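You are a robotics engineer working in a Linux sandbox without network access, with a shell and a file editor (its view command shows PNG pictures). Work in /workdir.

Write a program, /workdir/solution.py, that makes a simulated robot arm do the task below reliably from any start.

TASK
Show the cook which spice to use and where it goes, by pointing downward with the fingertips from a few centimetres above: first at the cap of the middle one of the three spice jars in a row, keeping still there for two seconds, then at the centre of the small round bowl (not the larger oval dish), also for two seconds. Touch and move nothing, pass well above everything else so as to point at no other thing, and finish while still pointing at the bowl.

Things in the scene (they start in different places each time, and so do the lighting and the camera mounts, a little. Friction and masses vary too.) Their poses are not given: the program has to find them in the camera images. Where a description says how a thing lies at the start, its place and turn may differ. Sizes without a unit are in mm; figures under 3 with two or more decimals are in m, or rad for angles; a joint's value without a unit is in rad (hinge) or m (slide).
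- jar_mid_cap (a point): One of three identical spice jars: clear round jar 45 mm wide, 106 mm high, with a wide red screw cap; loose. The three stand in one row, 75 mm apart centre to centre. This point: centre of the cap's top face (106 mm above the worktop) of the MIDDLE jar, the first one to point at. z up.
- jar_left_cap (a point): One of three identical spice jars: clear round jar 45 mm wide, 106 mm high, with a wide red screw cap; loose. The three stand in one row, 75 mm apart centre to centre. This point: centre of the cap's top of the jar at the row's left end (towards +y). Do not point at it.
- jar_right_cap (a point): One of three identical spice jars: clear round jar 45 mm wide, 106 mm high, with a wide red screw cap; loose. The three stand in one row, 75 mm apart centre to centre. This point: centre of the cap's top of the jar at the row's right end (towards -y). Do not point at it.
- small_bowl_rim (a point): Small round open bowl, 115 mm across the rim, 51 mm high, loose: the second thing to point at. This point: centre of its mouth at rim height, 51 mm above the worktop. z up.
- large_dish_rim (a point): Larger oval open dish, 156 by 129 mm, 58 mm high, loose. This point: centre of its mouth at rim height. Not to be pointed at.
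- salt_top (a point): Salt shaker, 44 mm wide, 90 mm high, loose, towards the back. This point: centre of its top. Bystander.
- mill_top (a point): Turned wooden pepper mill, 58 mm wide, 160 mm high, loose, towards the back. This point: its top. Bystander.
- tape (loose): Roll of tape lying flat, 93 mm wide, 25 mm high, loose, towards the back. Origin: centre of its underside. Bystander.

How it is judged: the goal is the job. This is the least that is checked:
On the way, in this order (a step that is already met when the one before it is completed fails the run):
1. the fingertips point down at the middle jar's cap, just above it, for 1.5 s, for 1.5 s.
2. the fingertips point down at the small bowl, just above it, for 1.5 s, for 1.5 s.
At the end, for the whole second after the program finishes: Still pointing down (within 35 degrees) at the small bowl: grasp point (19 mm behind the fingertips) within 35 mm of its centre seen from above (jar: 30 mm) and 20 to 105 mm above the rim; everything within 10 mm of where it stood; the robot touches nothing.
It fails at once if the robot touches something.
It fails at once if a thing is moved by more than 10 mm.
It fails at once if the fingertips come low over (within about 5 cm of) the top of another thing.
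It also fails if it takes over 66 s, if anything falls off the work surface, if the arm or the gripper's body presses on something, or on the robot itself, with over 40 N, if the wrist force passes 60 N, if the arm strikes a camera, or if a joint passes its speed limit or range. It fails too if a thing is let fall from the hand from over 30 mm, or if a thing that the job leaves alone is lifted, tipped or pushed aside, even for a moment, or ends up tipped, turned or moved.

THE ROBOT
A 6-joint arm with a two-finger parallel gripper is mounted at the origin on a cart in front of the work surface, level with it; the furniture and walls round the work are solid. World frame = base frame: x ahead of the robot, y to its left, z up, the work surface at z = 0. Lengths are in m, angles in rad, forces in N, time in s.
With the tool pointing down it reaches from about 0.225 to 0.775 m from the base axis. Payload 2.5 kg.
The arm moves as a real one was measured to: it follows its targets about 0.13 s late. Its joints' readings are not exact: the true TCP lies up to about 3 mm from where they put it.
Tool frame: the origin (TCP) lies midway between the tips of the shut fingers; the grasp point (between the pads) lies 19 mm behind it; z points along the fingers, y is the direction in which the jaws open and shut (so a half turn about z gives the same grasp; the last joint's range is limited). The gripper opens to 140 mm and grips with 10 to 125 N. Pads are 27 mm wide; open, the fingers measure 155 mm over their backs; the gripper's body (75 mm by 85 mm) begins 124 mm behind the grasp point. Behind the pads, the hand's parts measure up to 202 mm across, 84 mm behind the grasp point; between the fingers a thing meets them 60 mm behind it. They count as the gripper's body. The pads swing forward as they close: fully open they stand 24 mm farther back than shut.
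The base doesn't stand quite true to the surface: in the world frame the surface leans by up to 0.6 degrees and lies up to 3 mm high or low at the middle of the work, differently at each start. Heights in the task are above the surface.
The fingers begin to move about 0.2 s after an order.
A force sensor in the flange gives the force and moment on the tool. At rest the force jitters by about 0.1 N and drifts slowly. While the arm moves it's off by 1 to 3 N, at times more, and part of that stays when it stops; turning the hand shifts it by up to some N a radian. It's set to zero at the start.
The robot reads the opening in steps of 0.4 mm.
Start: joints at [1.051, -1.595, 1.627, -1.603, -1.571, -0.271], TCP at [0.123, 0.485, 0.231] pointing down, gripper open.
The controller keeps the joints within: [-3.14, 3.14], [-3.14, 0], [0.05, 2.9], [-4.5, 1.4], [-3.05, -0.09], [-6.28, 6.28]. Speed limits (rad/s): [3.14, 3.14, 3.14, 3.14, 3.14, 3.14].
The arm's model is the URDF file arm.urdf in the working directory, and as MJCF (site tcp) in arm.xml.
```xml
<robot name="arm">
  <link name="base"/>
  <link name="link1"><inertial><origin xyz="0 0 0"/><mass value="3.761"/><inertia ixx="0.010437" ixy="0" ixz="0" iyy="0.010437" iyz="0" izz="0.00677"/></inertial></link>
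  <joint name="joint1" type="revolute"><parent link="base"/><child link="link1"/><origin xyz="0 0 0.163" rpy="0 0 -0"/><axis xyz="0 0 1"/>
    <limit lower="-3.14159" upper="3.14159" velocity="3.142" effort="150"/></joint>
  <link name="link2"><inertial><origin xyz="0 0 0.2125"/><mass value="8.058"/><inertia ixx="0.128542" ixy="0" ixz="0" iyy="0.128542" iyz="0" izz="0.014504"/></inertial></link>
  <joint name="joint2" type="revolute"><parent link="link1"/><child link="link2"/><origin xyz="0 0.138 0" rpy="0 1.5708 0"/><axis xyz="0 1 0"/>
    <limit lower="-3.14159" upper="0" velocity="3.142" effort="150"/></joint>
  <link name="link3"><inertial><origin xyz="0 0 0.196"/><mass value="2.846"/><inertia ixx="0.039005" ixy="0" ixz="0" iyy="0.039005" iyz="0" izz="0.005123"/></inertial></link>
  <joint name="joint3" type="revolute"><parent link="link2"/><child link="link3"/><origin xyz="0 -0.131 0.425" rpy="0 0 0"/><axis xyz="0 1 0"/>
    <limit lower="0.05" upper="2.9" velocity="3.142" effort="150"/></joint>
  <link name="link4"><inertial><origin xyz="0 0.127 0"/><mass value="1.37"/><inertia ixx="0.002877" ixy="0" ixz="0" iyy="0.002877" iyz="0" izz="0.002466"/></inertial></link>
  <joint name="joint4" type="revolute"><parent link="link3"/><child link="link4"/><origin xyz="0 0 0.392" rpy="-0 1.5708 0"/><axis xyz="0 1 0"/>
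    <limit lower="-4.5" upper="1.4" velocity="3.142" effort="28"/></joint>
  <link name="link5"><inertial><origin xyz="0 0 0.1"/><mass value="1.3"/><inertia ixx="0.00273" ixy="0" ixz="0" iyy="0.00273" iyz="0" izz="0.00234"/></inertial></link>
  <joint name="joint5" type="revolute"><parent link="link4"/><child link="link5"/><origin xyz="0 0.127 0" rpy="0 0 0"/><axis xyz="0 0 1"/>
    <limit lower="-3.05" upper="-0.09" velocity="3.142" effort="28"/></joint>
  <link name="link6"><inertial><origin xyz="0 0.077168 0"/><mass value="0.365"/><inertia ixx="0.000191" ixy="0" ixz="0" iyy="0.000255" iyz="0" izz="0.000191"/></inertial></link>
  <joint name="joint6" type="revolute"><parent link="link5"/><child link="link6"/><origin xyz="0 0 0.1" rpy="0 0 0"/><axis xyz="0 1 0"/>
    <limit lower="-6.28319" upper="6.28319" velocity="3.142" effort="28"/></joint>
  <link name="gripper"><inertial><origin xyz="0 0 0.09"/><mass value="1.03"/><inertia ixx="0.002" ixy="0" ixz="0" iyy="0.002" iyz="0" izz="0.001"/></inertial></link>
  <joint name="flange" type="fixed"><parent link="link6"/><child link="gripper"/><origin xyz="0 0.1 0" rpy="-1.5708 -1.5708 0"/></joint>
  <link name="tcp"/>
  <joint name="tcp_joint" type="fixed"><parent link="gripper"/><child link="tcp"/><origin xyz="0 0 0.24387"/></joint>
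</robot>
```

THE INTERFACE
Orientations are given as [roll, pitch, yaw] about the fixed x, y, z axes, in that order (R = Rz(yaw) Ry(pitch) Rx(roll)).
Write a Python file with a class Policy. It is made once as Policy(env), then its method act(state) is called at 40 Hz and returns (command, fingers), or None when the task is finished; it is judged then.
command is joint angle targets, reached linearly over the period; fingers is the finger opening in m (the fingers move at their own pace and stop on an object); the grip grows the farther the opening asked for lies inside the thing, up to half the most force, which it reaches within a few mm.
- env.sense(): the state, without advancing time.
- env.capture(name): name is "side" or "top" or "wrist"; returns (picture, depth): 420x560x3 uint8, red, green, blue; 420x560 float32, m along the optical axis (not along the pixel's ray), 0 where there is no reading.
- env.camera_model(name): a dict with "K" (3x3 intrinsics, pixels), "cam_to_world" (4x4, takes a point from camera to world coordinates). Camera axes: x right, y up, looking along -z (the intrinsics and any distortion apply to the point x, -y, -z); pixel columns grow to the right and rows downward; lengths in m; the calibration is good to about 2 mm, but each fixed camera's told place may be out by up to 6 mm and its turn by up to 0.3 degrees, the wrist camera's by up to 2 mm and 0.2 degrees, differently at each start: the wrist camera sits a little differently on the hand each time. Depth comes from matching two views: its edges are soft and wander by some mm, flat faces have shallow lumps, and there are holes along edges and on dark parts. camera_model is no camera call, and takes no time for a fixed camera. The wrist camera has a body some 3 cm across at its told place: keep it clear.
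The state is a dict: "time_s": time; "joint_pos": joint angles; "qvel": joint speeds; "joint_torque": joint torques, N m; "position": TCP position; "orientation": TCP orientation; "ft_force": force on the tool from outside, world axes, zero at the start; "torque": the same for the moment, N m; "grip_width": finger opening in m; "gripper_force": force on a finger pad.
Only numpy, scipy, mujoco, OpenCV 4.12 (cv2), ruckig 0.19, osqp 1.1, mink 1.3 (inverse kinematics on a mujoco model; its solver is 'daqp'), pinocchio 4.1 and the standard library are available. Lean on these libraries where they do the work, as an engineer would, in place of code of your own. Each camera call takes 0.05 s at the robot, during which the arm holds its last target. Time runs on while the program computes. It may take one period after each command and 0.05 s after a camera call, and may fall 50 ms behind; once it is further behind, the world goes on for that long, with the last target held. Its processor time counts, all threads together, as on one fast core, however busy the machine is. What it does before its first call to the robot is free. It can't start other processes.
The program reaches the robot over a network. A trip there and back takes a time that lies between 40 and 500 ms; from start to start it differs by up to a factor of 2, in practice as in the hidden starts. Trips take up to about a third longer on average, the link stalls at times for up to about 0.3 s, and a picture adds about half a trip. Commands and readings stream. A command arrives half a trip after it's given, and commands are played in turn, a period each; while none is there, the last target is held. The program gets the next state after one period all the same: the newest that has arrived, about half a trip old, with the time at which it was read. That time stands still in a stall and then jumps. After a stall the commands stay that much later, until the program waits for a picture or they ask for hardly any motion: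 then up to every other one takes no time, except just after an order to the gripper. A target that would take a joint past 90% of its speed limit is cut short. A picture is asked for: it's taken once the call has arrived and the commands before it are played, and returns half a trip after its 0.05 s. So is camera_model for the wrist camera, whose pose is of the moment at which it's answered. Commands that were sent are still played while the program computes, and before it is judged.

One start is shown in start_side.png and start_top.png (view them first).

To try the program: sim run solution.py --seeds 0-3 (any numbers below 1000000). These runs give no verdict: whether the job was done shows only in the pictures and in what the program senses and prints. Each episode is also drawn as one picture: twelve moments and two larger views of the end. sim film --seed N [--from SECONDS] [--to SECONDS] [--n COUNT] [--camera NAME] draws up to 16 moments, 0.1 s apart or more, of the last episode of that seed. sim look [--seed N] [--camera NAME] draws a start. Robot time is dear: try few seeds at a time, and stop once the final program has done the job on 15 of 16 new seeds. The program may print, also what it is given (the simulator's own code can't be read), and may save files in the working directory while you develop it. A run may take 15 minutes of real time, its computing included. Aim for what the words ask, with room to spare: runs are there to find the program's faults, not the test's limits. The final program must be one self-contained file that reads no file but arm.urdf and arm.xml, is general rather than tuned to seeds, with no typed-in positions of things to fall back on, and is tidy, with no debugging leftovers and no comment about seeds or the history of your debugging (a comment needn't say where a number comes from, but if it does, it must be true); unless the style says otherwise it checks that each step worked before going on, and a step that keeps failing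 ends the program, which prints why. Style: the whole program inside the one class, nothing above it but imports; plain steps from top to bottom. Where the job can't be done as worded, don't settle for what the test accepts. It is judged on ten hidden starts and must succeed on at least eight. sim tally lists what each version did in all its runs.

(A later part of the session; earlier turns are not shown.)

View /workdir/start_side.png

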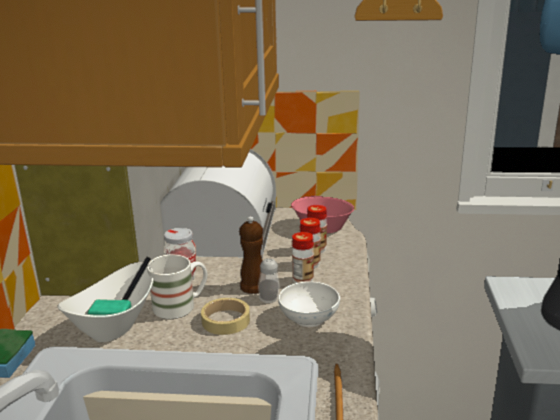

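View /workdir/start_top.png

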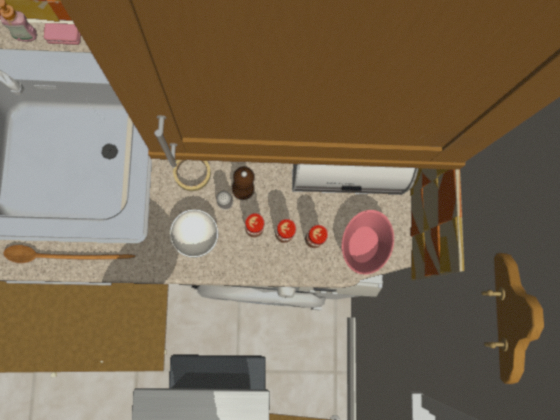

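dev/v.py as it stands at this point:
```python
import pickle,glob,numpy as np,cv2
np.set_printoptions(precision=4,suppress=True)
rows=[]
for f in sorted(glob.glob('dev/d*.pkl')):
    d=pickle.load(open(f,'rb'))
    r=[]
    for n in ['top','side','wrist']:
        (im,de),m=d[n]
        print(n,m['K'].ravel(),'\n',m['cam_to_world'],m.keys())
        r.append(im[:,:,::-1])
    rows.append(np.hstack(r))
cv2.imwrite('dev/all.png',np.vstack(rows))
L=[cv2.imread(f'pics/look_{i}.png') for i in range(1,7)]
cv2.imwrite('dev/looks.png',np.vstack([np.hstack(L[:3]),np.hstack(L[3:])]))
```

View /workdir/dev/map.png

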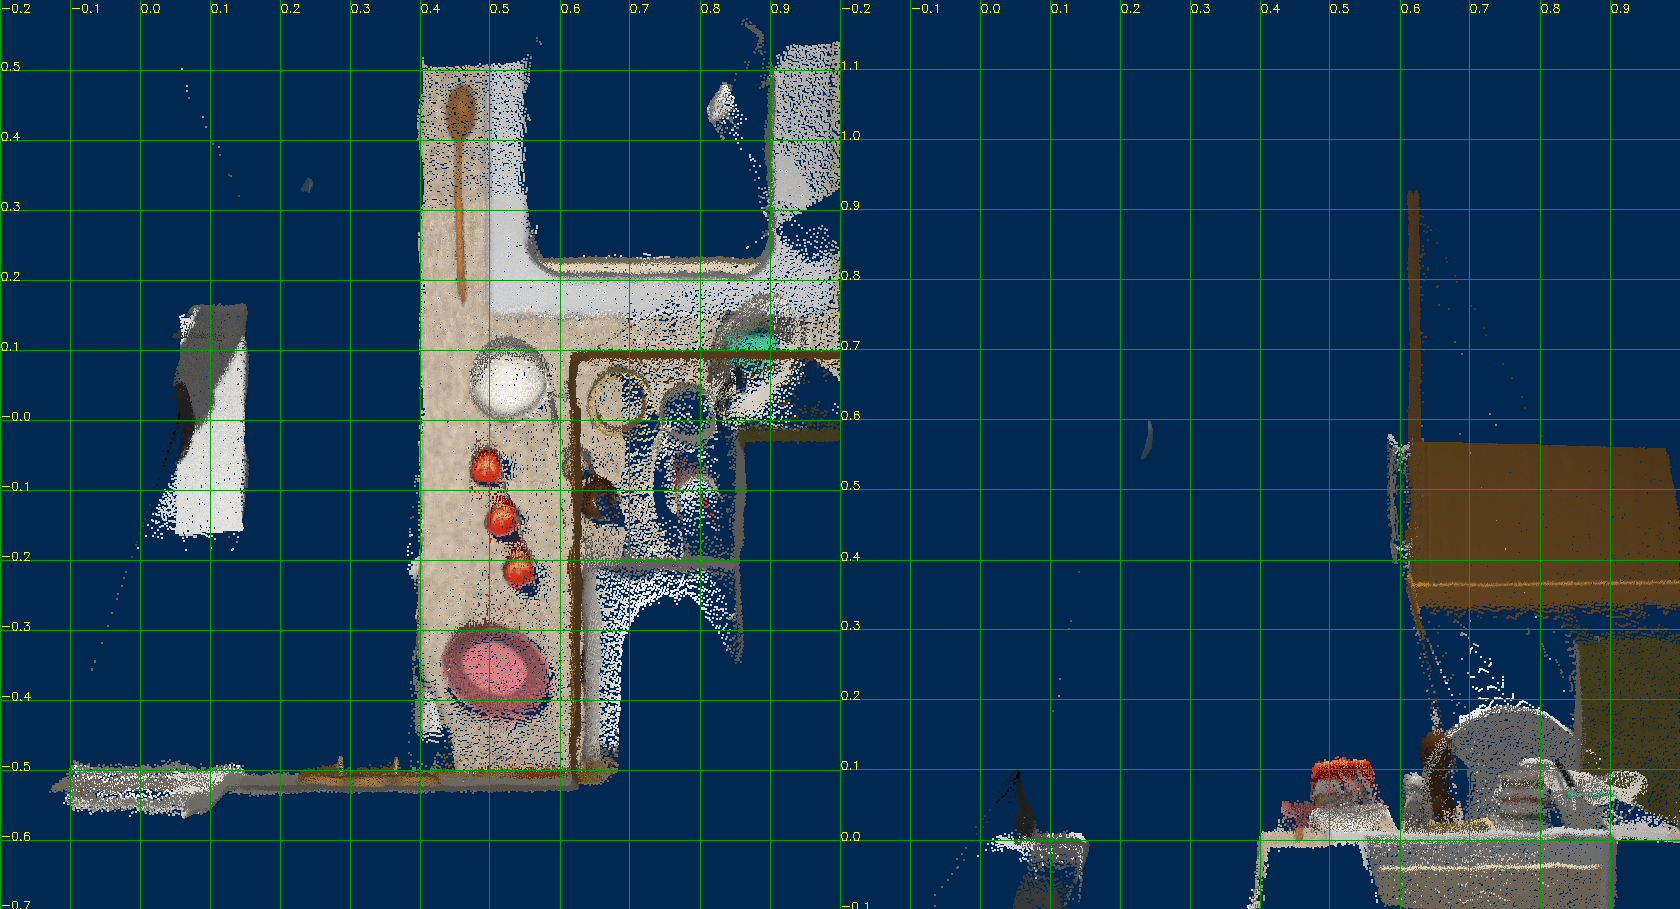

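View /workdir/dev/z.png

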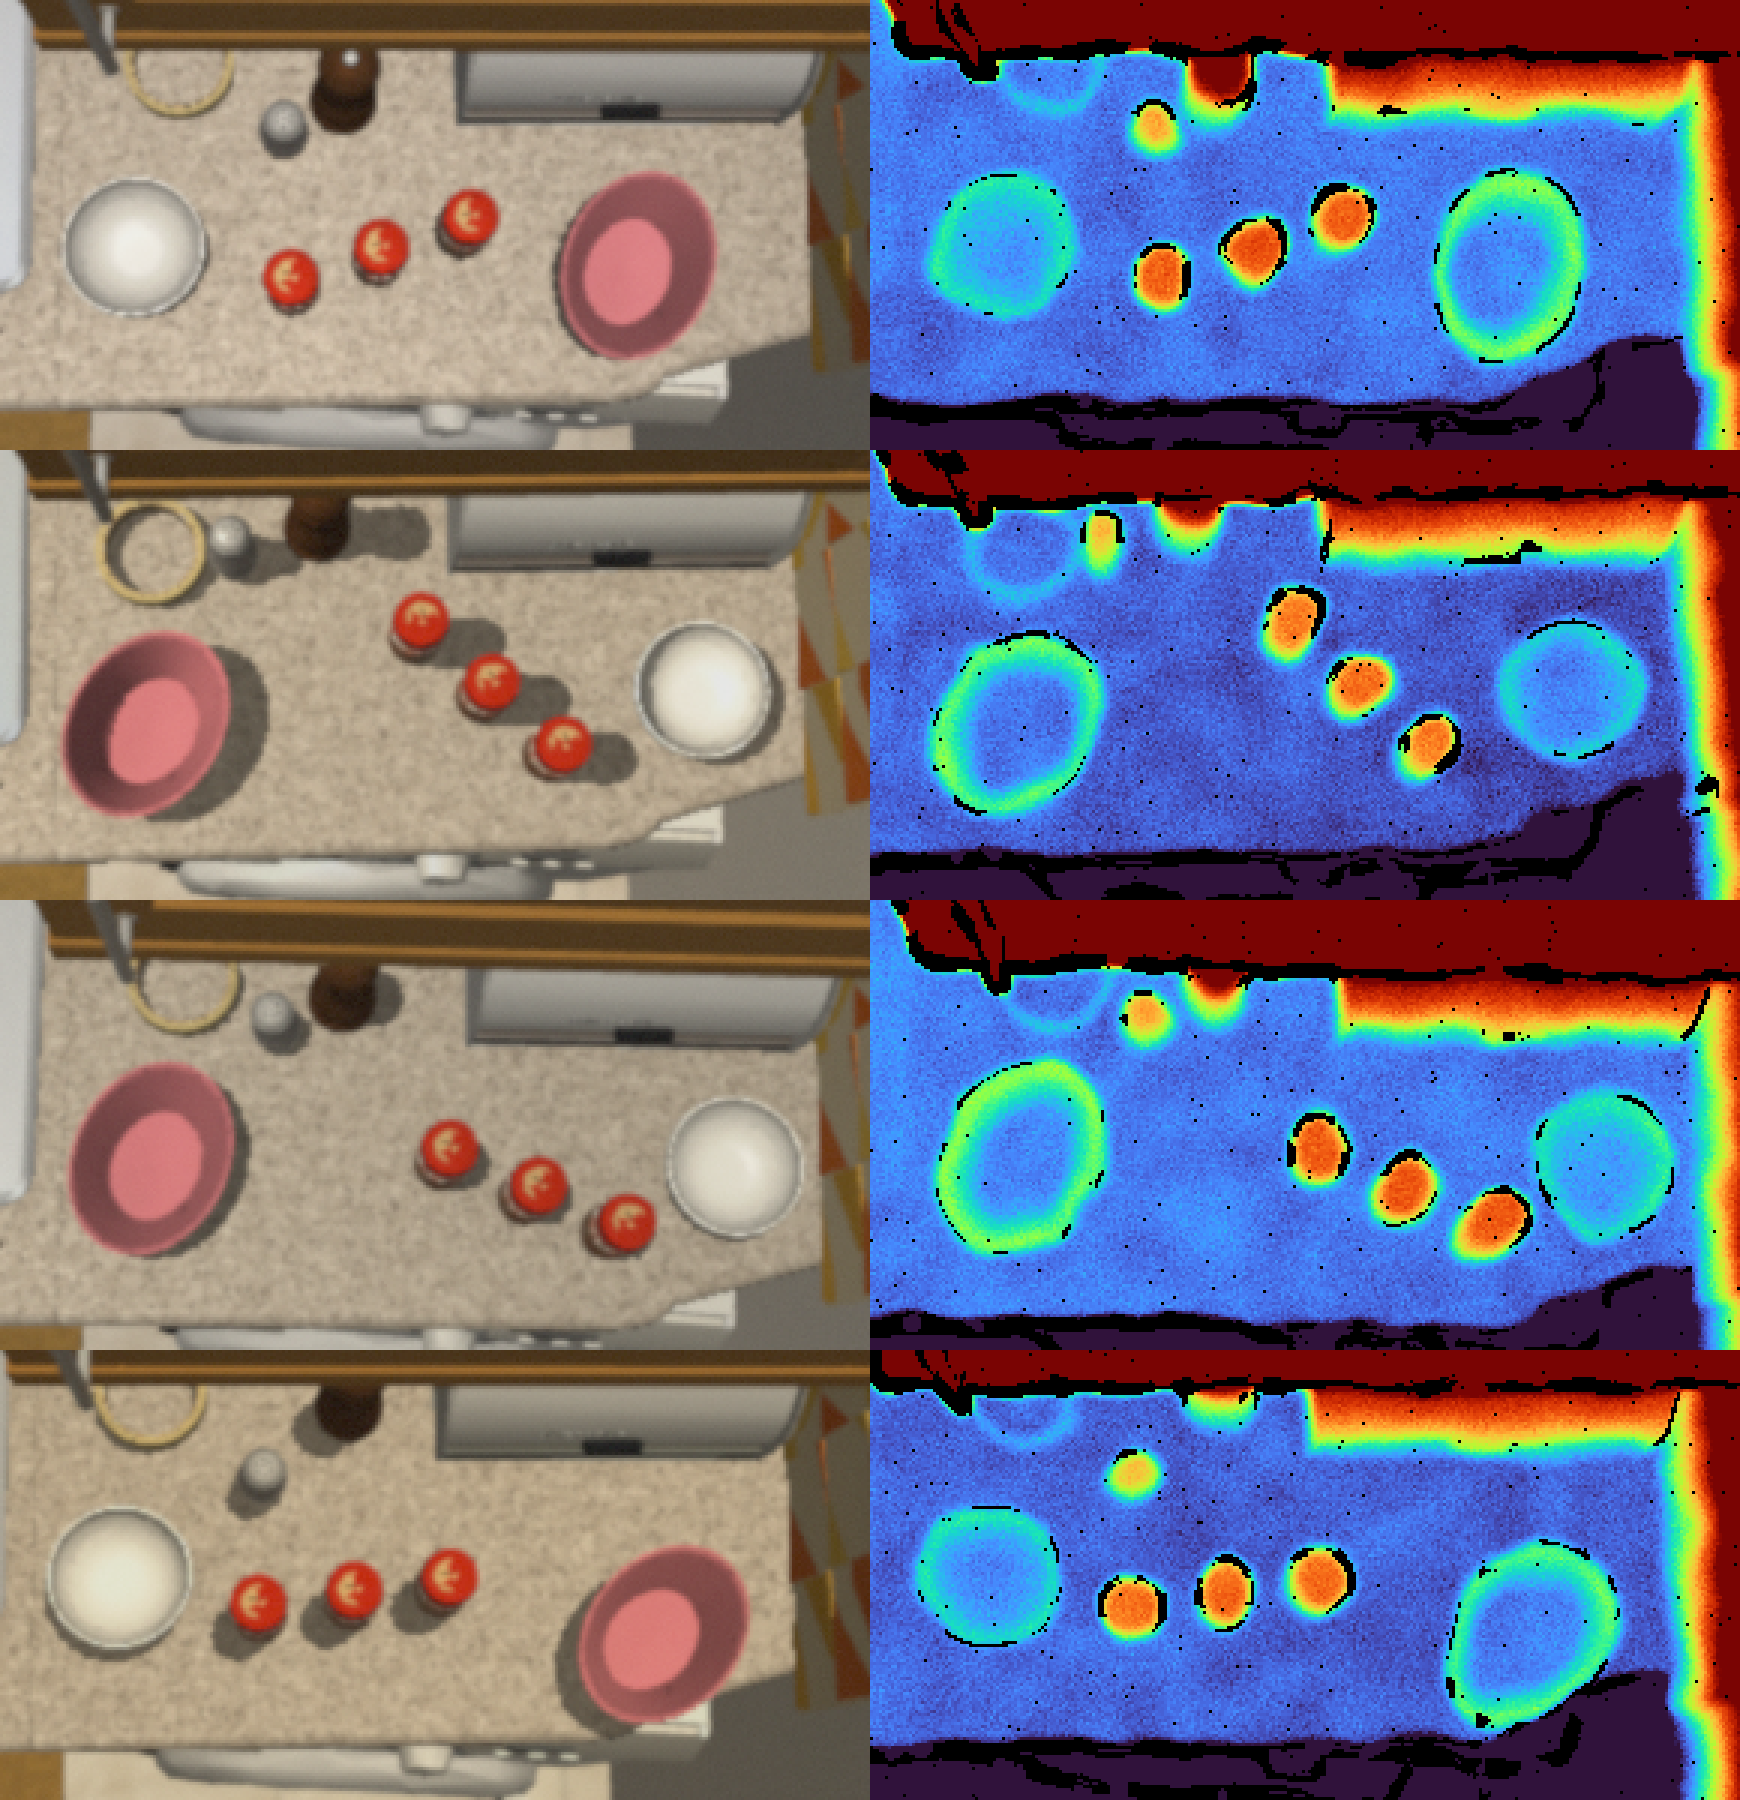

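```bash
cd /workdir; cat > solution.py <<'E'
import itertools

import cv2
import mink
import mujoco
import numpy as np
import ruckig
from scipy.spatial import cKDTree
from scipy.spatial.transform import Rotation


class Policy:
    """Points at the middle spice jar, then at the small bowl. Units: m, rad, s, N."""

    class Failed(Exception):
        """A step did not work; the message says why."""

    PERIOD = 0.025
    TRIES = 3

    # The things.
    JAR_HEIGHT, JAR_RADIUS, JAR_SPACING = 0.106, 0.0225, 0.075
    BOWL_HEIGHT, BOWL_RADIUS = 0.051, 0.0575

    # The gesture.
    GAP = 0.040             # fingertips above the thing pointed at
    DWELL = 2.0
    TRAVEL_HEIGHT = 0.26    # fingertips 10 cm above the pepper mill, the tallest thing
    LEANS = np.radians([0, 5, 10, 15, 20, 25])
    SWINGS = np.radians([0, -30, 30])
    GOOD_CLEARANCE, LEAST_CLEARANCE = 0.045, 0.015
    FORCE_LIMIT = 25.0

    # Plan views cover the reach ahead of the robot; columns run along x, rows along y.
    CELL = 0.001
    PLAN_ORIGIN = np.array([0.2, -0.7])
    PLAN_SIZE = (600, 1400)

    # Capsules round the arm and the shut hand: body, one end, other end, radius.
    CAPSULES = [
        ("link2", (0, 0, 0), (0, 0, 0.425), 0.060),
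        ("link3", (0, 0, 0), (0, 0.14, 0), 0.065),
        ("link3", (0, 0, 0), (0, 0, 0.392), 0.045),
        ("link4", (0, -0.03, 0), (0, 0.127, 0), 0.048),
        ("link5", (0, 0, -0.02), (0, 0, 0.1), 0.048),
        ("link6", (0, -0.02, 0), (0, 0.1, 0), 0.048),
        ("gripper", (0, 0, 0), (0, 0, 0.09), 0.050),
        ("gripper", (0, -0.045, 0.08), (0, 0.045, 0.08), 0.030),
        ("gripper", (0, -0.045, 0.12), (0, 0.045, 0.12), 0.030),
        ("gripper", (0, -0.030, 0.16), (0, 0.030, 0.16), 0.025),
        ("gripper", (0, 0, 0.16), (0, 0, 0.225), 0.020),
        ("gripper", (0.04, 0, 0.02), (0.072, 0, 0.02), 0.025),  # wrist camera
    ]

    def __init__(self, env):
        self.env = env
        self.model = mujoco.MjModel.from_xml_path("arm.xml")
        self.arm = mink.Configuration(self.model)
        self.tcp_task = mink.FrameTask("tcp", "site", position_cost=1.0, orientation_cost=0.3)
        self.joint_limits = [mink.ConfigurationLimit(self.model)]
        balls = [(self.model.body(body).id, centre, radius)
                 for body, a, b, radius in self.CAPSULES
                 for centre in np.linspace(a, b, 2 + int(np.linalg.norm(np.subtract(a, b)) / 0.025))]
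        self.ball_body, self.ball_centre, self.ball_radius = map(np.array, zip(*balls))
        self.state = None
        self.target = None
        self.obstacles = None
        self.steps = self.job()

    def act(self, state):
        self.state = state
        try:
            self.target = next(self.steps)
        except StopIteration:
            return None
        except self.Failed as why:
            print(f"Stopped: {why}")
            return None
        return self.target, 0.0

    # ------------------------------------------------------------------ the job

    def job(self):
        """Yields the joint targets, one per period."""
        self.target = np.array(self.state["joint_pos"])

        # 1. Shut the fingers to make one pointer.
        yield from self.wait_until(lambda: self.state["grip_width"] < 0.003, "the fingers did not shut")

        # 2. Find both things from overhead, and map what the arm must keep clear of.
        cap = self.locate("the middle jar", self.find_middle_cap, "top")
        bowl = self.locate("the small bowl", self.find_bowl, "top")
        self.map_obstacles()

        # 3. Point at the jar, and rise straight up from it.
        yield from self.point_at("the middle jar", self.find_middle_cap, cap)
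        yield from self.move_to(self.raised(self.tcp_pose(self.target)))

        # 4. Point at the bowl, and stay there.
        yield from self.point_at("the small bowl", self.find_bowl, bowl)

    def point_at(self, name, find, rough):
        """Travels to high above a thing, looks closely, comes down and keeps still."""
        turn = self.choose_turn(name, rough)
        yield from self.move_to(self.raised(self.pointing_pose(rough, turn)))

        spot = self.locate(name, find, "wrist", near=rough)
        pose = self.pointing_pose(spot, turn)
        yield from self.move_to(pose)

        until = self.state["time_s"] + self.DWELL
        while self.state["time_s"] < until:
            yield self.guarded(self.target)
            if np.linalg.norm(self.state["position"] - pose.translation()) > 0.005:
                raise self.Failed(f"the hand did not keep still above {name}")
        print(f"Pointed at {name}, at {spot.round(3)}, for {self.DWELL:.0f} s.")

    # ------------------------------------------------------------------ seeing

    def locate(self, name, find, camera, near=None):
        """Where a thing's top is; a second look has to agree with the first (near)."""
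        for _ in range(self.TRIES):
            spot = find(self.look(camera))
            if spot is not None and (near is None or np.linalg.norm(spot - near) < 0.03):
                return spot
        raise self.Failed(f"the {camera} camera did not find {name} in {self.TRIES} pictures")

    def look(self, camera):
        """A picture, each pixel's world point (NaN without depth) and the 3x4 projection."""
        picture, depth = self.env.capture(camera)
        model = self.env.camera_model(camera)
        to_world = np.array(model["cam_to_world"]) @ np.diag([1.0, -1.0, -1.0, 1.0])
        rows, columns = np.indices(depth.shape)
        rays = np.dstack([columns, rows, np.ones_like(rows)]) @ np.linalg.inv(model["K"]).T
        local = rays * np.where(depth > 0, depth, np.nan)[..., None]
        points = local @ to_world[:3, :3].T + to_world[:3, 3]
        return picture, points, model["K"] @ np.linalg.inv(to_world)[:3]

    def plan_view(self, view, height):
        """A view redrawn true to scale for things at this height above the worktop.

        Returns the picture, the heights above the worktop, and the worktop's level.
        """
        picture, points, projection = view
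        z = points[..., 2]
        on_worktop = (np.abs(z) < 0.015) & (points[..., 0] > self.PLAN_ORIGIN[0])
        if on_worktop.sum() < 500:
            raise self.Failed("the worktop is not in view")
        level = np.median(z[on_worktop])
        x0, y0 = self.PLAN_ORIGIN
        to_pixels = projection @ [[self.CELL, 0, x0], [0, self.CELL, y0], [0, 0, level + height], [0, 0, 1]]
        plan = cv2.warpPerspective(picture, to_pixels, self.PLAN_SIZE,
                                   flags=cv2.WARP_INVERSE_MAP | cv2.INTER_LINEAR)
        heights = cv2.warpPerspective((z - level).astype(np.float32), to_pixels, self.PLAN_SIZE,
                                      flags=cv2.WARP_INVERSE_MAP | cv2.INTER_NEAREST, borderValue=np.nan)
        return plan, heights, level

    def find_middle_cap(self, view):
        """The middle of three red discs of a cap's size and height that stand in a row."""
        # A cap's red side shows too, so its outline is centred a little below its top.
        plan, heights, level = self.plan_view(view, self.JAR_HEIGHT - 0.008)
        red, green, blue = cv2.split(plan.astype(np.float32))
        is_red = (red > 2 * green) & (red > 2.3 * blue) & (red > 50)
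        outlines, _ = cv2.findContours(is_red.astype(np.uint8), cv2.RETR_EXTERNAL, cv2.CHAIN_APPROX_SIMPLE)

        caps = []
        for outline in outlines:
            (column, row), radius = cv2.minEnclosingCircle(outline)
            if not 0.8 < radius * self.CELL / self.JAR_RADIUS < 1.35:
                continue
            top = cv2.getRectSubPix(heights, (15, 15), (column, row))
            if np.mean(np.abs(top - self.JAR_HEIGHT) < 0.025) > 0.3:
                caps.append(self.PLAN_ORIGIN + self.CELL * np.array([column, row]))

        for left, middle, right in itertools.permutations(caps, 3):
            spaced = abs(np.linalg.norm(left - right) - 2 * self.JAR_SPACING) < 0.02
            if spaced and np.linalg.norm((left + right) / 2 - middle) < 0.012:
                return np.append(middle, level + self.JAR_HEIGHT)
        return None

    def find_bowl(self, view):
        """The centre of a round edge of the rim's size with a hollow, raised wall inside it."""
        plan, heights, level = self.plan_view(view, self.BOWL_HEIGHT)
        x, y = self.CELL * np.mgrid[-64:65, -64:65][::-1]
        radius, bearing = np.hypot(x, y), np.arctan2(y, x)

        def mean_over(image, zone, weight=1.0):
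            return cv2.filter2D(image.astype(np.float32), -1, zone * weight / zone.sum())

        # How well the picture's edges run along a rim round each place, from -1 to 1.
        # Angles are doubled so that light-to-dark and dark-to-light edges count alike.
        grey = cv2.GaussianBlur(cv2.cvtColor(plan, cv2.COLOR_RGB2GRAY).astype(np.float32), (0, 0), 1.0)
        dx, dy = cv2.Sobel(grey, -1, 1, 0, scale=1 / 8), cv2.Sobel(grey, -1, 0, 1, scale=1 / 8)
        strength = dx ** 2 + dy ** 2 + 4.0
        rim = np.abs(radius - self.BOWL_RADIUS + 0.001) < 0.003
        roundness = (mean_over((dx ** 2 - dy ** 2) / strength, rim, np.cos(2 * bearing))
                     + mean_over(2 * dx * dy / strength, rim, np.sin(2 * bearing)))

        # Only places with a bowl's relief count.
        seen = np.abs(heights) < 1.5 * self.BOWL_HEIGHT
        wall, floor = (mean_over(np.where(seen, heights, 0), zone) / np.maximum(mean_over(seen, zone), 0.2)
                       for zone in (np.abs(radius - 0.85 * self.BOWL_RADIUS) < 0.005, radius < 0.02))
        roundness[(wall < 0.015) | (wall < floor + 0.004)] = 0

        _, best, _, cell = cv2.minMaxLoc(roundness)
        if best < 0.35:
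            return None
        return np.append(self.PLAN_ORIGIN + self.CELL * np.array(cell), level + self.BOWL_HEIGHT)

    def map_obstacles(self):
        """Keeps what the fixed cameras see above the worktop, without the robot itself."""
        points = np.vstack([self.look(camera)[1].reshape(-1, 3) for camera in ("top", "side")])
        points = points[(points[:, 2] > 0.02) & (np.linalg.norm(points, axis=1) < 1.2)]
        voxels = np.ravel_multi_index(((points + 1.2) / 0.008).astype(int).T, (301, 301, 301))
        _, first, count = np.unique(voxels, return_index=True, return_counts=True)
        points = points[first[count > 1]]
        on_robot = cKDTree(self.balls(self.target)).query(points, distance_upper_bound=0.12)[0] < 0.12
        on_base = np.linalg.norm(points[:, :2], axis=1) < 0.15
        self.obstacles = cKDTree(points[~on_robot & ~on_base])

    # ------------------------------------------------------------------ planning

    def choose_turn(self, name, spot):
        """The most upright hand that keeps the arm well clear of cupboard, wall and things.

        The hand leans back, roughly towards the base, with its camera on that side.
        """
        to_base = np.arctan2(-spot[1], -spot[0])
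        best_turn, best_clearance = None, self.LEAST_CLEARANCE
        for lean, swing in itertools.product(self.LEANS, self.SWINGS):
            turn = Rotation.from_euler("xyz", [np.pi, lean, to_base + swing]).as_matrix()
            pose = self.pointing_pose(spot, turn)
            across = self.line(self.target, self.raised(pose), np.linspace(0, 1, 16))
            down = across and self.line(across[-1], pose, np.linspace(0, 1, 6))
            if not down:
                continue
            clearance = self.clearance(across[1:] + down)
            if clearance > best_clearance + 0.002:
                best_turn, best_clearance = turn, clearance
            if clearance >= self.GOOD_CLEARANCE:
                break
        if best_turn is None:
            raise self.Failed(f"there is no clear way to {name}")
        return best_turn

    def pointing_pose(self, spot, turn):
        """Fingertips GAP above a spot, on a line that crosses it halfway down the gap."""
        axis = turn[:, 2]
        tips = spot + [0, 0, self.GAP / 2] + axis / axis[2] * self.GAP / 2
        return mink.SE3.from_rotation_and_translation(mink.SO3.from_matrix(turn), tips)

    def raised(self, pose):
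        """The same pose, straight above at travel height."""
        tips = np.append(pose.translation()[:2], self.TRAVEL_HEIGHT)
        return mink.SE3.from_rotation_and_translation(pose.rotation(), tips)

    def tcp_pose(self, joints):
        self.arm.update(joints)
        return self.arm.get_transform_frame_to_world("tcp", "site")

    def line(self, joints, goal, shares):
        """Joint angles at these shares of the straight way to a pose; empty if out of reach."""
        start = self.tcp_pose(joints)
        shift = goal.translation() - start.translation()
        twist = goal.rotation().rminus(start.rotation())
        path = []
        for share in shares:
            self.tcp_task.set_target(mink.SE3.from_rotation_and_translation(
                start.rotation().rplus(share * twist), start.translation() + share * shift))
            for _ in range(12):
                step = mink.solve_ik(self.arm, [self.tcp_task], 1.0, "daqp", 1e-6, limits=self.joint_limits)
                self.arm.integrate_inplace(step, 1.0)
                if np.linalg.norm(self.tcp_task.compute_error(self.arm)) < 3e-4:
                    break
            else:
                return []
            path.append(self.arm.q)
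        return path

    def balls(self, joints):
        """World centres of the balls that fill the robot's capsules."""
        self.arm.update(joints)
        turns = self.arm.data.xmat[self.ball_body].reshape(-1, 3, 3)
        return self.arm.data.xpos[self.ball_body] + np.einsum("nij,nj->ni", turns, self.ball_centre)

    def clearance(self, path):
        """The least distance from robot to obstacles along a path, if it is a near one."""
        distances, _ = self.obstacles.query([self.balls(joints) for joints in path], distance_upper_bound=0.12)
        return np.min(np.minimum(distances, 0.12) - self.ball_radius)

    # ------------------------------------------------------------------ moving

    def move_to(self, goal):
        """Moves the fingertips along a checked straight line and waits until they are there."""
        start = self.tcp_pose(self.target)
        length = max(np.linalg.norm(goal.translation() - start.translation()),
                     0.3 * np.linalg.norm(goal.rotation().rminus(start.rotation())), 0.001)
        request, profile = ruckig.InputParameter(1), ruckig.Trajectory(1)
        request.target_position = [length]
        request.max_velocity, request.max_acceleration, request.max_jerk = [0.22], [0.4], [1.5]
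        ruckig.Ruckig(1).calculate(request, profile)
        times = np.linspace(0, profile.duration, 2 + int(profile.duration / self.PERIOD))
        path = self.line(self.target, goal, [profile.at_time(t)[0][0] / length for t in times])
        if not path:
            raise self.Failed(f"{goal.translation().round(3)} is out of reach")
        if self.clearance(path[::3] + path[-1:]) < self.LEAST_CLEARANCE:
            raise self.Failed(f"the way to {goal.translation().round(3)} is not clear")

        for joints in path:
            yield self.guarded(joints)
        yield from self.wait_until(
            lambda: np.linalg.norm(self.state["position"] - goal.translation()) < 0.002
            and np.abs(self.state["qvel"]).max() < 0.01,
            f"the arm did not come to rest at {goal.translation().round(3)}")

    def wait_until(self, condition, otherwise):
        """Holds the last target until the condition is met, for at most five seconds."""
        for _ in range(int(5.0 / self.PERIOD)):
            if condition():
                return
            yield self.guarded(self.target)
        raise self.Failed(otherwise)

    def guarded(self, joints):
        """Passes a joint target on, unless the hand has met something."""
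        if np.linalg.norm(self.state["ft_force"]) > self.FORCE_LIMIT:
            raise self.Failed("the hand met something")
        return joints
E
cat > dev/off.py <<'E'
import sys,pickle,glob,time,numpy as np,cv2
sys.path.insert(0,'.')
from solution import *
np.set_printoptions(precision=3,suppress=True,linewidth=160)
class Env:
    def __init__(s,d): s.d=d
    def capture(s,n): return s.d[n][0]
    def camera_model(s,n): return s.d[n][1]
mm=cv2.minMaxLoc
def spy(r):
    o=mm(r); r=r.copy(); cv2.circle(r,o[3],25,0,-1); print('  round',round(o[1],2),'second',round(mm(r)[1],2),mm(r)[3]); return o
cv2.minMaxLoc=spy
def mk(f):
    d=pickle.load(open(f,'rb'));p=Policy(Env(d));p.target=d['st']['joint_pos'];return p,d
def plan(p,q0,spots):
    p.target=q0;out=[]
    for s in spots:
        t=time.process_time();R=p.choose_turn('x',s);t=time.process_time()-t
        pose=p.pointing_pose(s,R);a=p.line(p.target,p.raised(pose),np.linspace(0,1,40));b=p.line(a[-1],pose,np.linspace(0,1,10))
        cl=np.array([p.obstacles.query(p.balls(q))[0]-p.ball_radius for q in a+b]);i,j=np.unravel_index(cl.argmin(),cl.shape)
        print('  ',s,'lean %.0f az %.0f clr %.3f (i %d body %d %s) t %.2f'%(np.degrees(np.arccos(-R[2,2])),np.degrees(np.arctan2(R[1,0],R[0,0])),cl.min(),i,p.ball_body[j],p.ball_centre[j],t),b[-1], 'axis',R[:,2])
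        p.target=a[-1]
if __name__=='__main__':
  for f in sorted(glob.glob('dev/d*.pkl')):
    p,d=mk(f);t=time.process_time()
    c=p.find_middle_cap(p.look('top'));b=p.find_bowl(p.look('top'));p.map_obstacles()
    print(c,b,time.process_time()-t,p.obstacles.n)
    plan(p,d['st']['joint_pos'],[c,b])
E
python3 dev/off.py
```

```text
  round 0.6 second 0.55 (286, 360)
[ 0.515 -0.142  0.11 ] [0.519 0.051 0.055] 0.336182954 30277
   [ 0.515 -0.142  0.11 ] lean nan az 165 clr 0.030 (i 49 body 7 [0.    0.    0.225]) t 0.13 [-0.523 -1.486  1.725 -1.81  -1.571 -3.395] axis [ 0.  0. -1.]
   [0.519 0.051 0.055] lean 20 az -174 clr 0.038 (i 0 body 7 [0. 0. 0.]) t 0.14 [-0.247 -1.711  2.242 -2.431 -1.455 -3.467] axis [ 0.34   0.033 -0.94 ]
  round 0.72 second 0.56 (295, 759)
[ 0.53  -0.229  0.106] [ 0.527 -0.413  0.051] 0.298818802 28270
/workdir/dev/off.py:21: RuntimeWarning: invalid value encountered in arccos
  print('  ',s,'lean %.0f az %.0f clr %.3f (i %d body %d %s) t %.2f'%(np.degrees(np.arccos(-R[2,2])),np.degrees(np.arctan2(R[1,0],R[0,0])),cl.min(),i,p.ball_body[j],p.ball_centre[j],t),b[-1], 'axis',R[:,2])
Traceback (most recent call last):
  File "/workdir/dev/off.py", line 28, in <module>
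    plan(p,d['st']['joint_pos'],[c,b])
    ~~~~^^^^^^^^^^^^^^^^^^^^^^^^^^^^^^
  File "/workdir/dev/off.py", line 18, in plan
    t=time.process_time();R=p.choose_turn('x',s);t=time.process_time()-t
                            ~~~~~~~~~~~~~^^^^^^^
  File "/workdir/solution.py", line 243, in choose_turn
    raise self.Failed(f"there is no clear way to {name}")
solution.Policy.Failed: there is no clear way to x
```

```bash
cd /workdir; cat > dev/ob.py <<'E'
from off import *
R=[]
for f in sorted(glob.glob('dev/d*.pkl'))[:4]:
    p,d=mk(f);p.map_obstacles();P=p.obstacles.data
    r=[]
    for a,b,ra,rb in((0,1,(-.1,.8),(-.6,.3)),(1,2,(-.6,.3),(0,.9))):
        img=np.zeros((450,450,3),np.uint8);Q=P[np.argsort(P[:,2])]
        if a==1: Q=Q[Q[:,0]<.59]
        col=cv2.applyColorMap(np.clip(Q[:,2]/.8*255,0,255).astype(np.uint8)[:,None],cv2.COLORMAP_TURBO)[:,0]
        for q,c in zip(Q,col): cv2.circle(img,(int((q[a]-ra[0])*500),int((rb[1]-q[b])*500)),1,c.tolist(),-1)
        for k in range(0,450,50): img[k]|=40;img[:,k]|=40
        r.append(img)
    R.append(np.vstack(r))
cv2.imwrite('dev/ob.png',np.hstack(R))
E
python3 dev/ob.py
```

View /workdir/dev/ob.png

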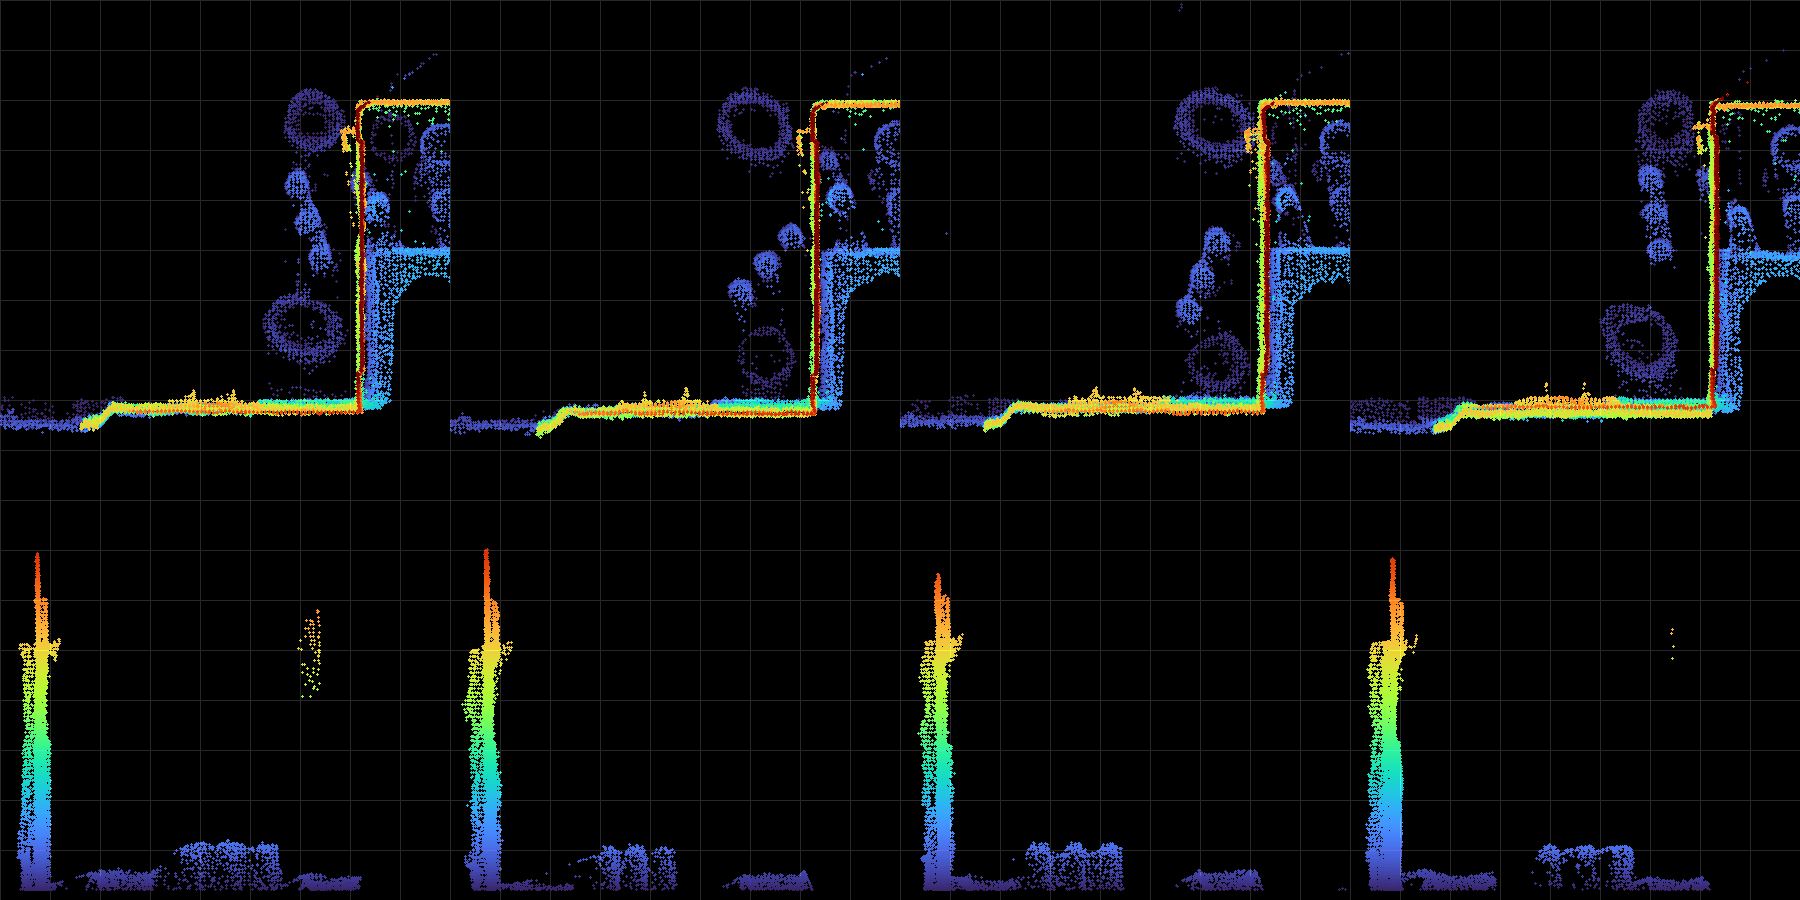

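```bash
cd /workdir; python3 - <<'E'
s=open('solution.py').read()
s=s.replace('''        points = np.vstack([self.look(camera)[1].reshape(-1, 3) for camera in ("top", "side")])
        points = points[(points[:, 2] > 0.02) & (np.linalg.norm(points, axis=1) < 1.2)]
''','''        top, side = (self.look(camera)[1].reshape(-1, 3) for camera in ("top", "side"))
        # The side view's soft edges trail behind the low things, so it gives only the furniture.
        points = np.vstack([top[top[:, 2] > 0.02], side[side[:, 2] > 0.2]])
        points = points[np.linalg.norm(points, axis=1) < 1.2]
''')
s=s.replace('''        roundness[(wall < 0.015) | (wall < floor + 0.004)] = 0

        _, best, _, cell = cv2.minMaxLoc(roundness)
        if best < 0.35:''','''        roundness[(wall < 0.012) | (wall < floor + 0.004)] = 0

        # An end of the oval dish is round too, but its wall carries on outside the circle.
        overrun = mean_over(seen & (heights > 0.02), radius > self.BOWL_RADIUS + 0.010)
        _, best, _, cell = cv2.minMaxLoc(roundness - 2 * overrun)
        if best < 0.3:''')
s=s.replace("np.mgrid[-64:65, -64:65]","np.mgrid[-80:81, -80:81]").replace("radius > self.BOWL_RADIUS + 0.010)","np.abs(radius - self.BOWL_RADIUS - 0.014) < 0.005)")
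s=s.replace('("gripper", (0, 0, 0.16), (0, 0, 0.225), 0.020)','("gripper", (0, 0, 0.16), (0, 0, 0.21), 0.020)')
open('solution.py','w').write(s)
E
sed -i 's/np.arccos(-R\[2,2\])/np.arccos(min(1,-R[2,2]))/' dev/off.py; python3 dev/off.py
```

```text
  round 0.6 second 0.3 (484, 727)
[ 0.515 -0.142  0.11 ] [0.519 0.051 0.055] 0.36530589199999985 22133
   [ 0.515 -0.142  0.11 ] lean 5 az 165 clr 0.045 (i 49 body 7 [0.   0.   0.21]) t 0.10 [-0.539 -1.556  1.824 -1.923 -1.548 -3.411] axis [ 0.084 -0.023 -0.996]
   [0.519 0.051 0.055] lean 10 az -174 clr 0.047 (i 33 body 7 [0.   0.   0.09]) t 0.08 [-0.199 -1.602  2.053 -2.189 -1.52  -3.434] axis [ 0.173  0.017 -0.985]
  round 0.72 second 0.4 (460, 725)
[ 0.53  -0.229  0.106] [ 0.527 -0.413  0.051] 0.23065571400000007 20978
Traceback (most recent call last):
  File "/workdir/dev/off.py", line 28, in <module>
    plan(p,d['st']['joint_pos'],[c,b])
    ~~~~^^^^^^^^^^^^^^^^^^^^^^^^^^^^^^
  File "/workdir/dev/off.py", line 18, in plan
    t=time.process_time();R=p.choose_turn('x',s);t=time.process_time()-t
                            ~~~~~~~~~~~~~^^^^^^^
  File "/workdir/solution.py", line 247, in choose_turn
    raise self.Failed(f"there is no clear way to {name}")
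solution.Policy.Failed: there is no clear way to x
```

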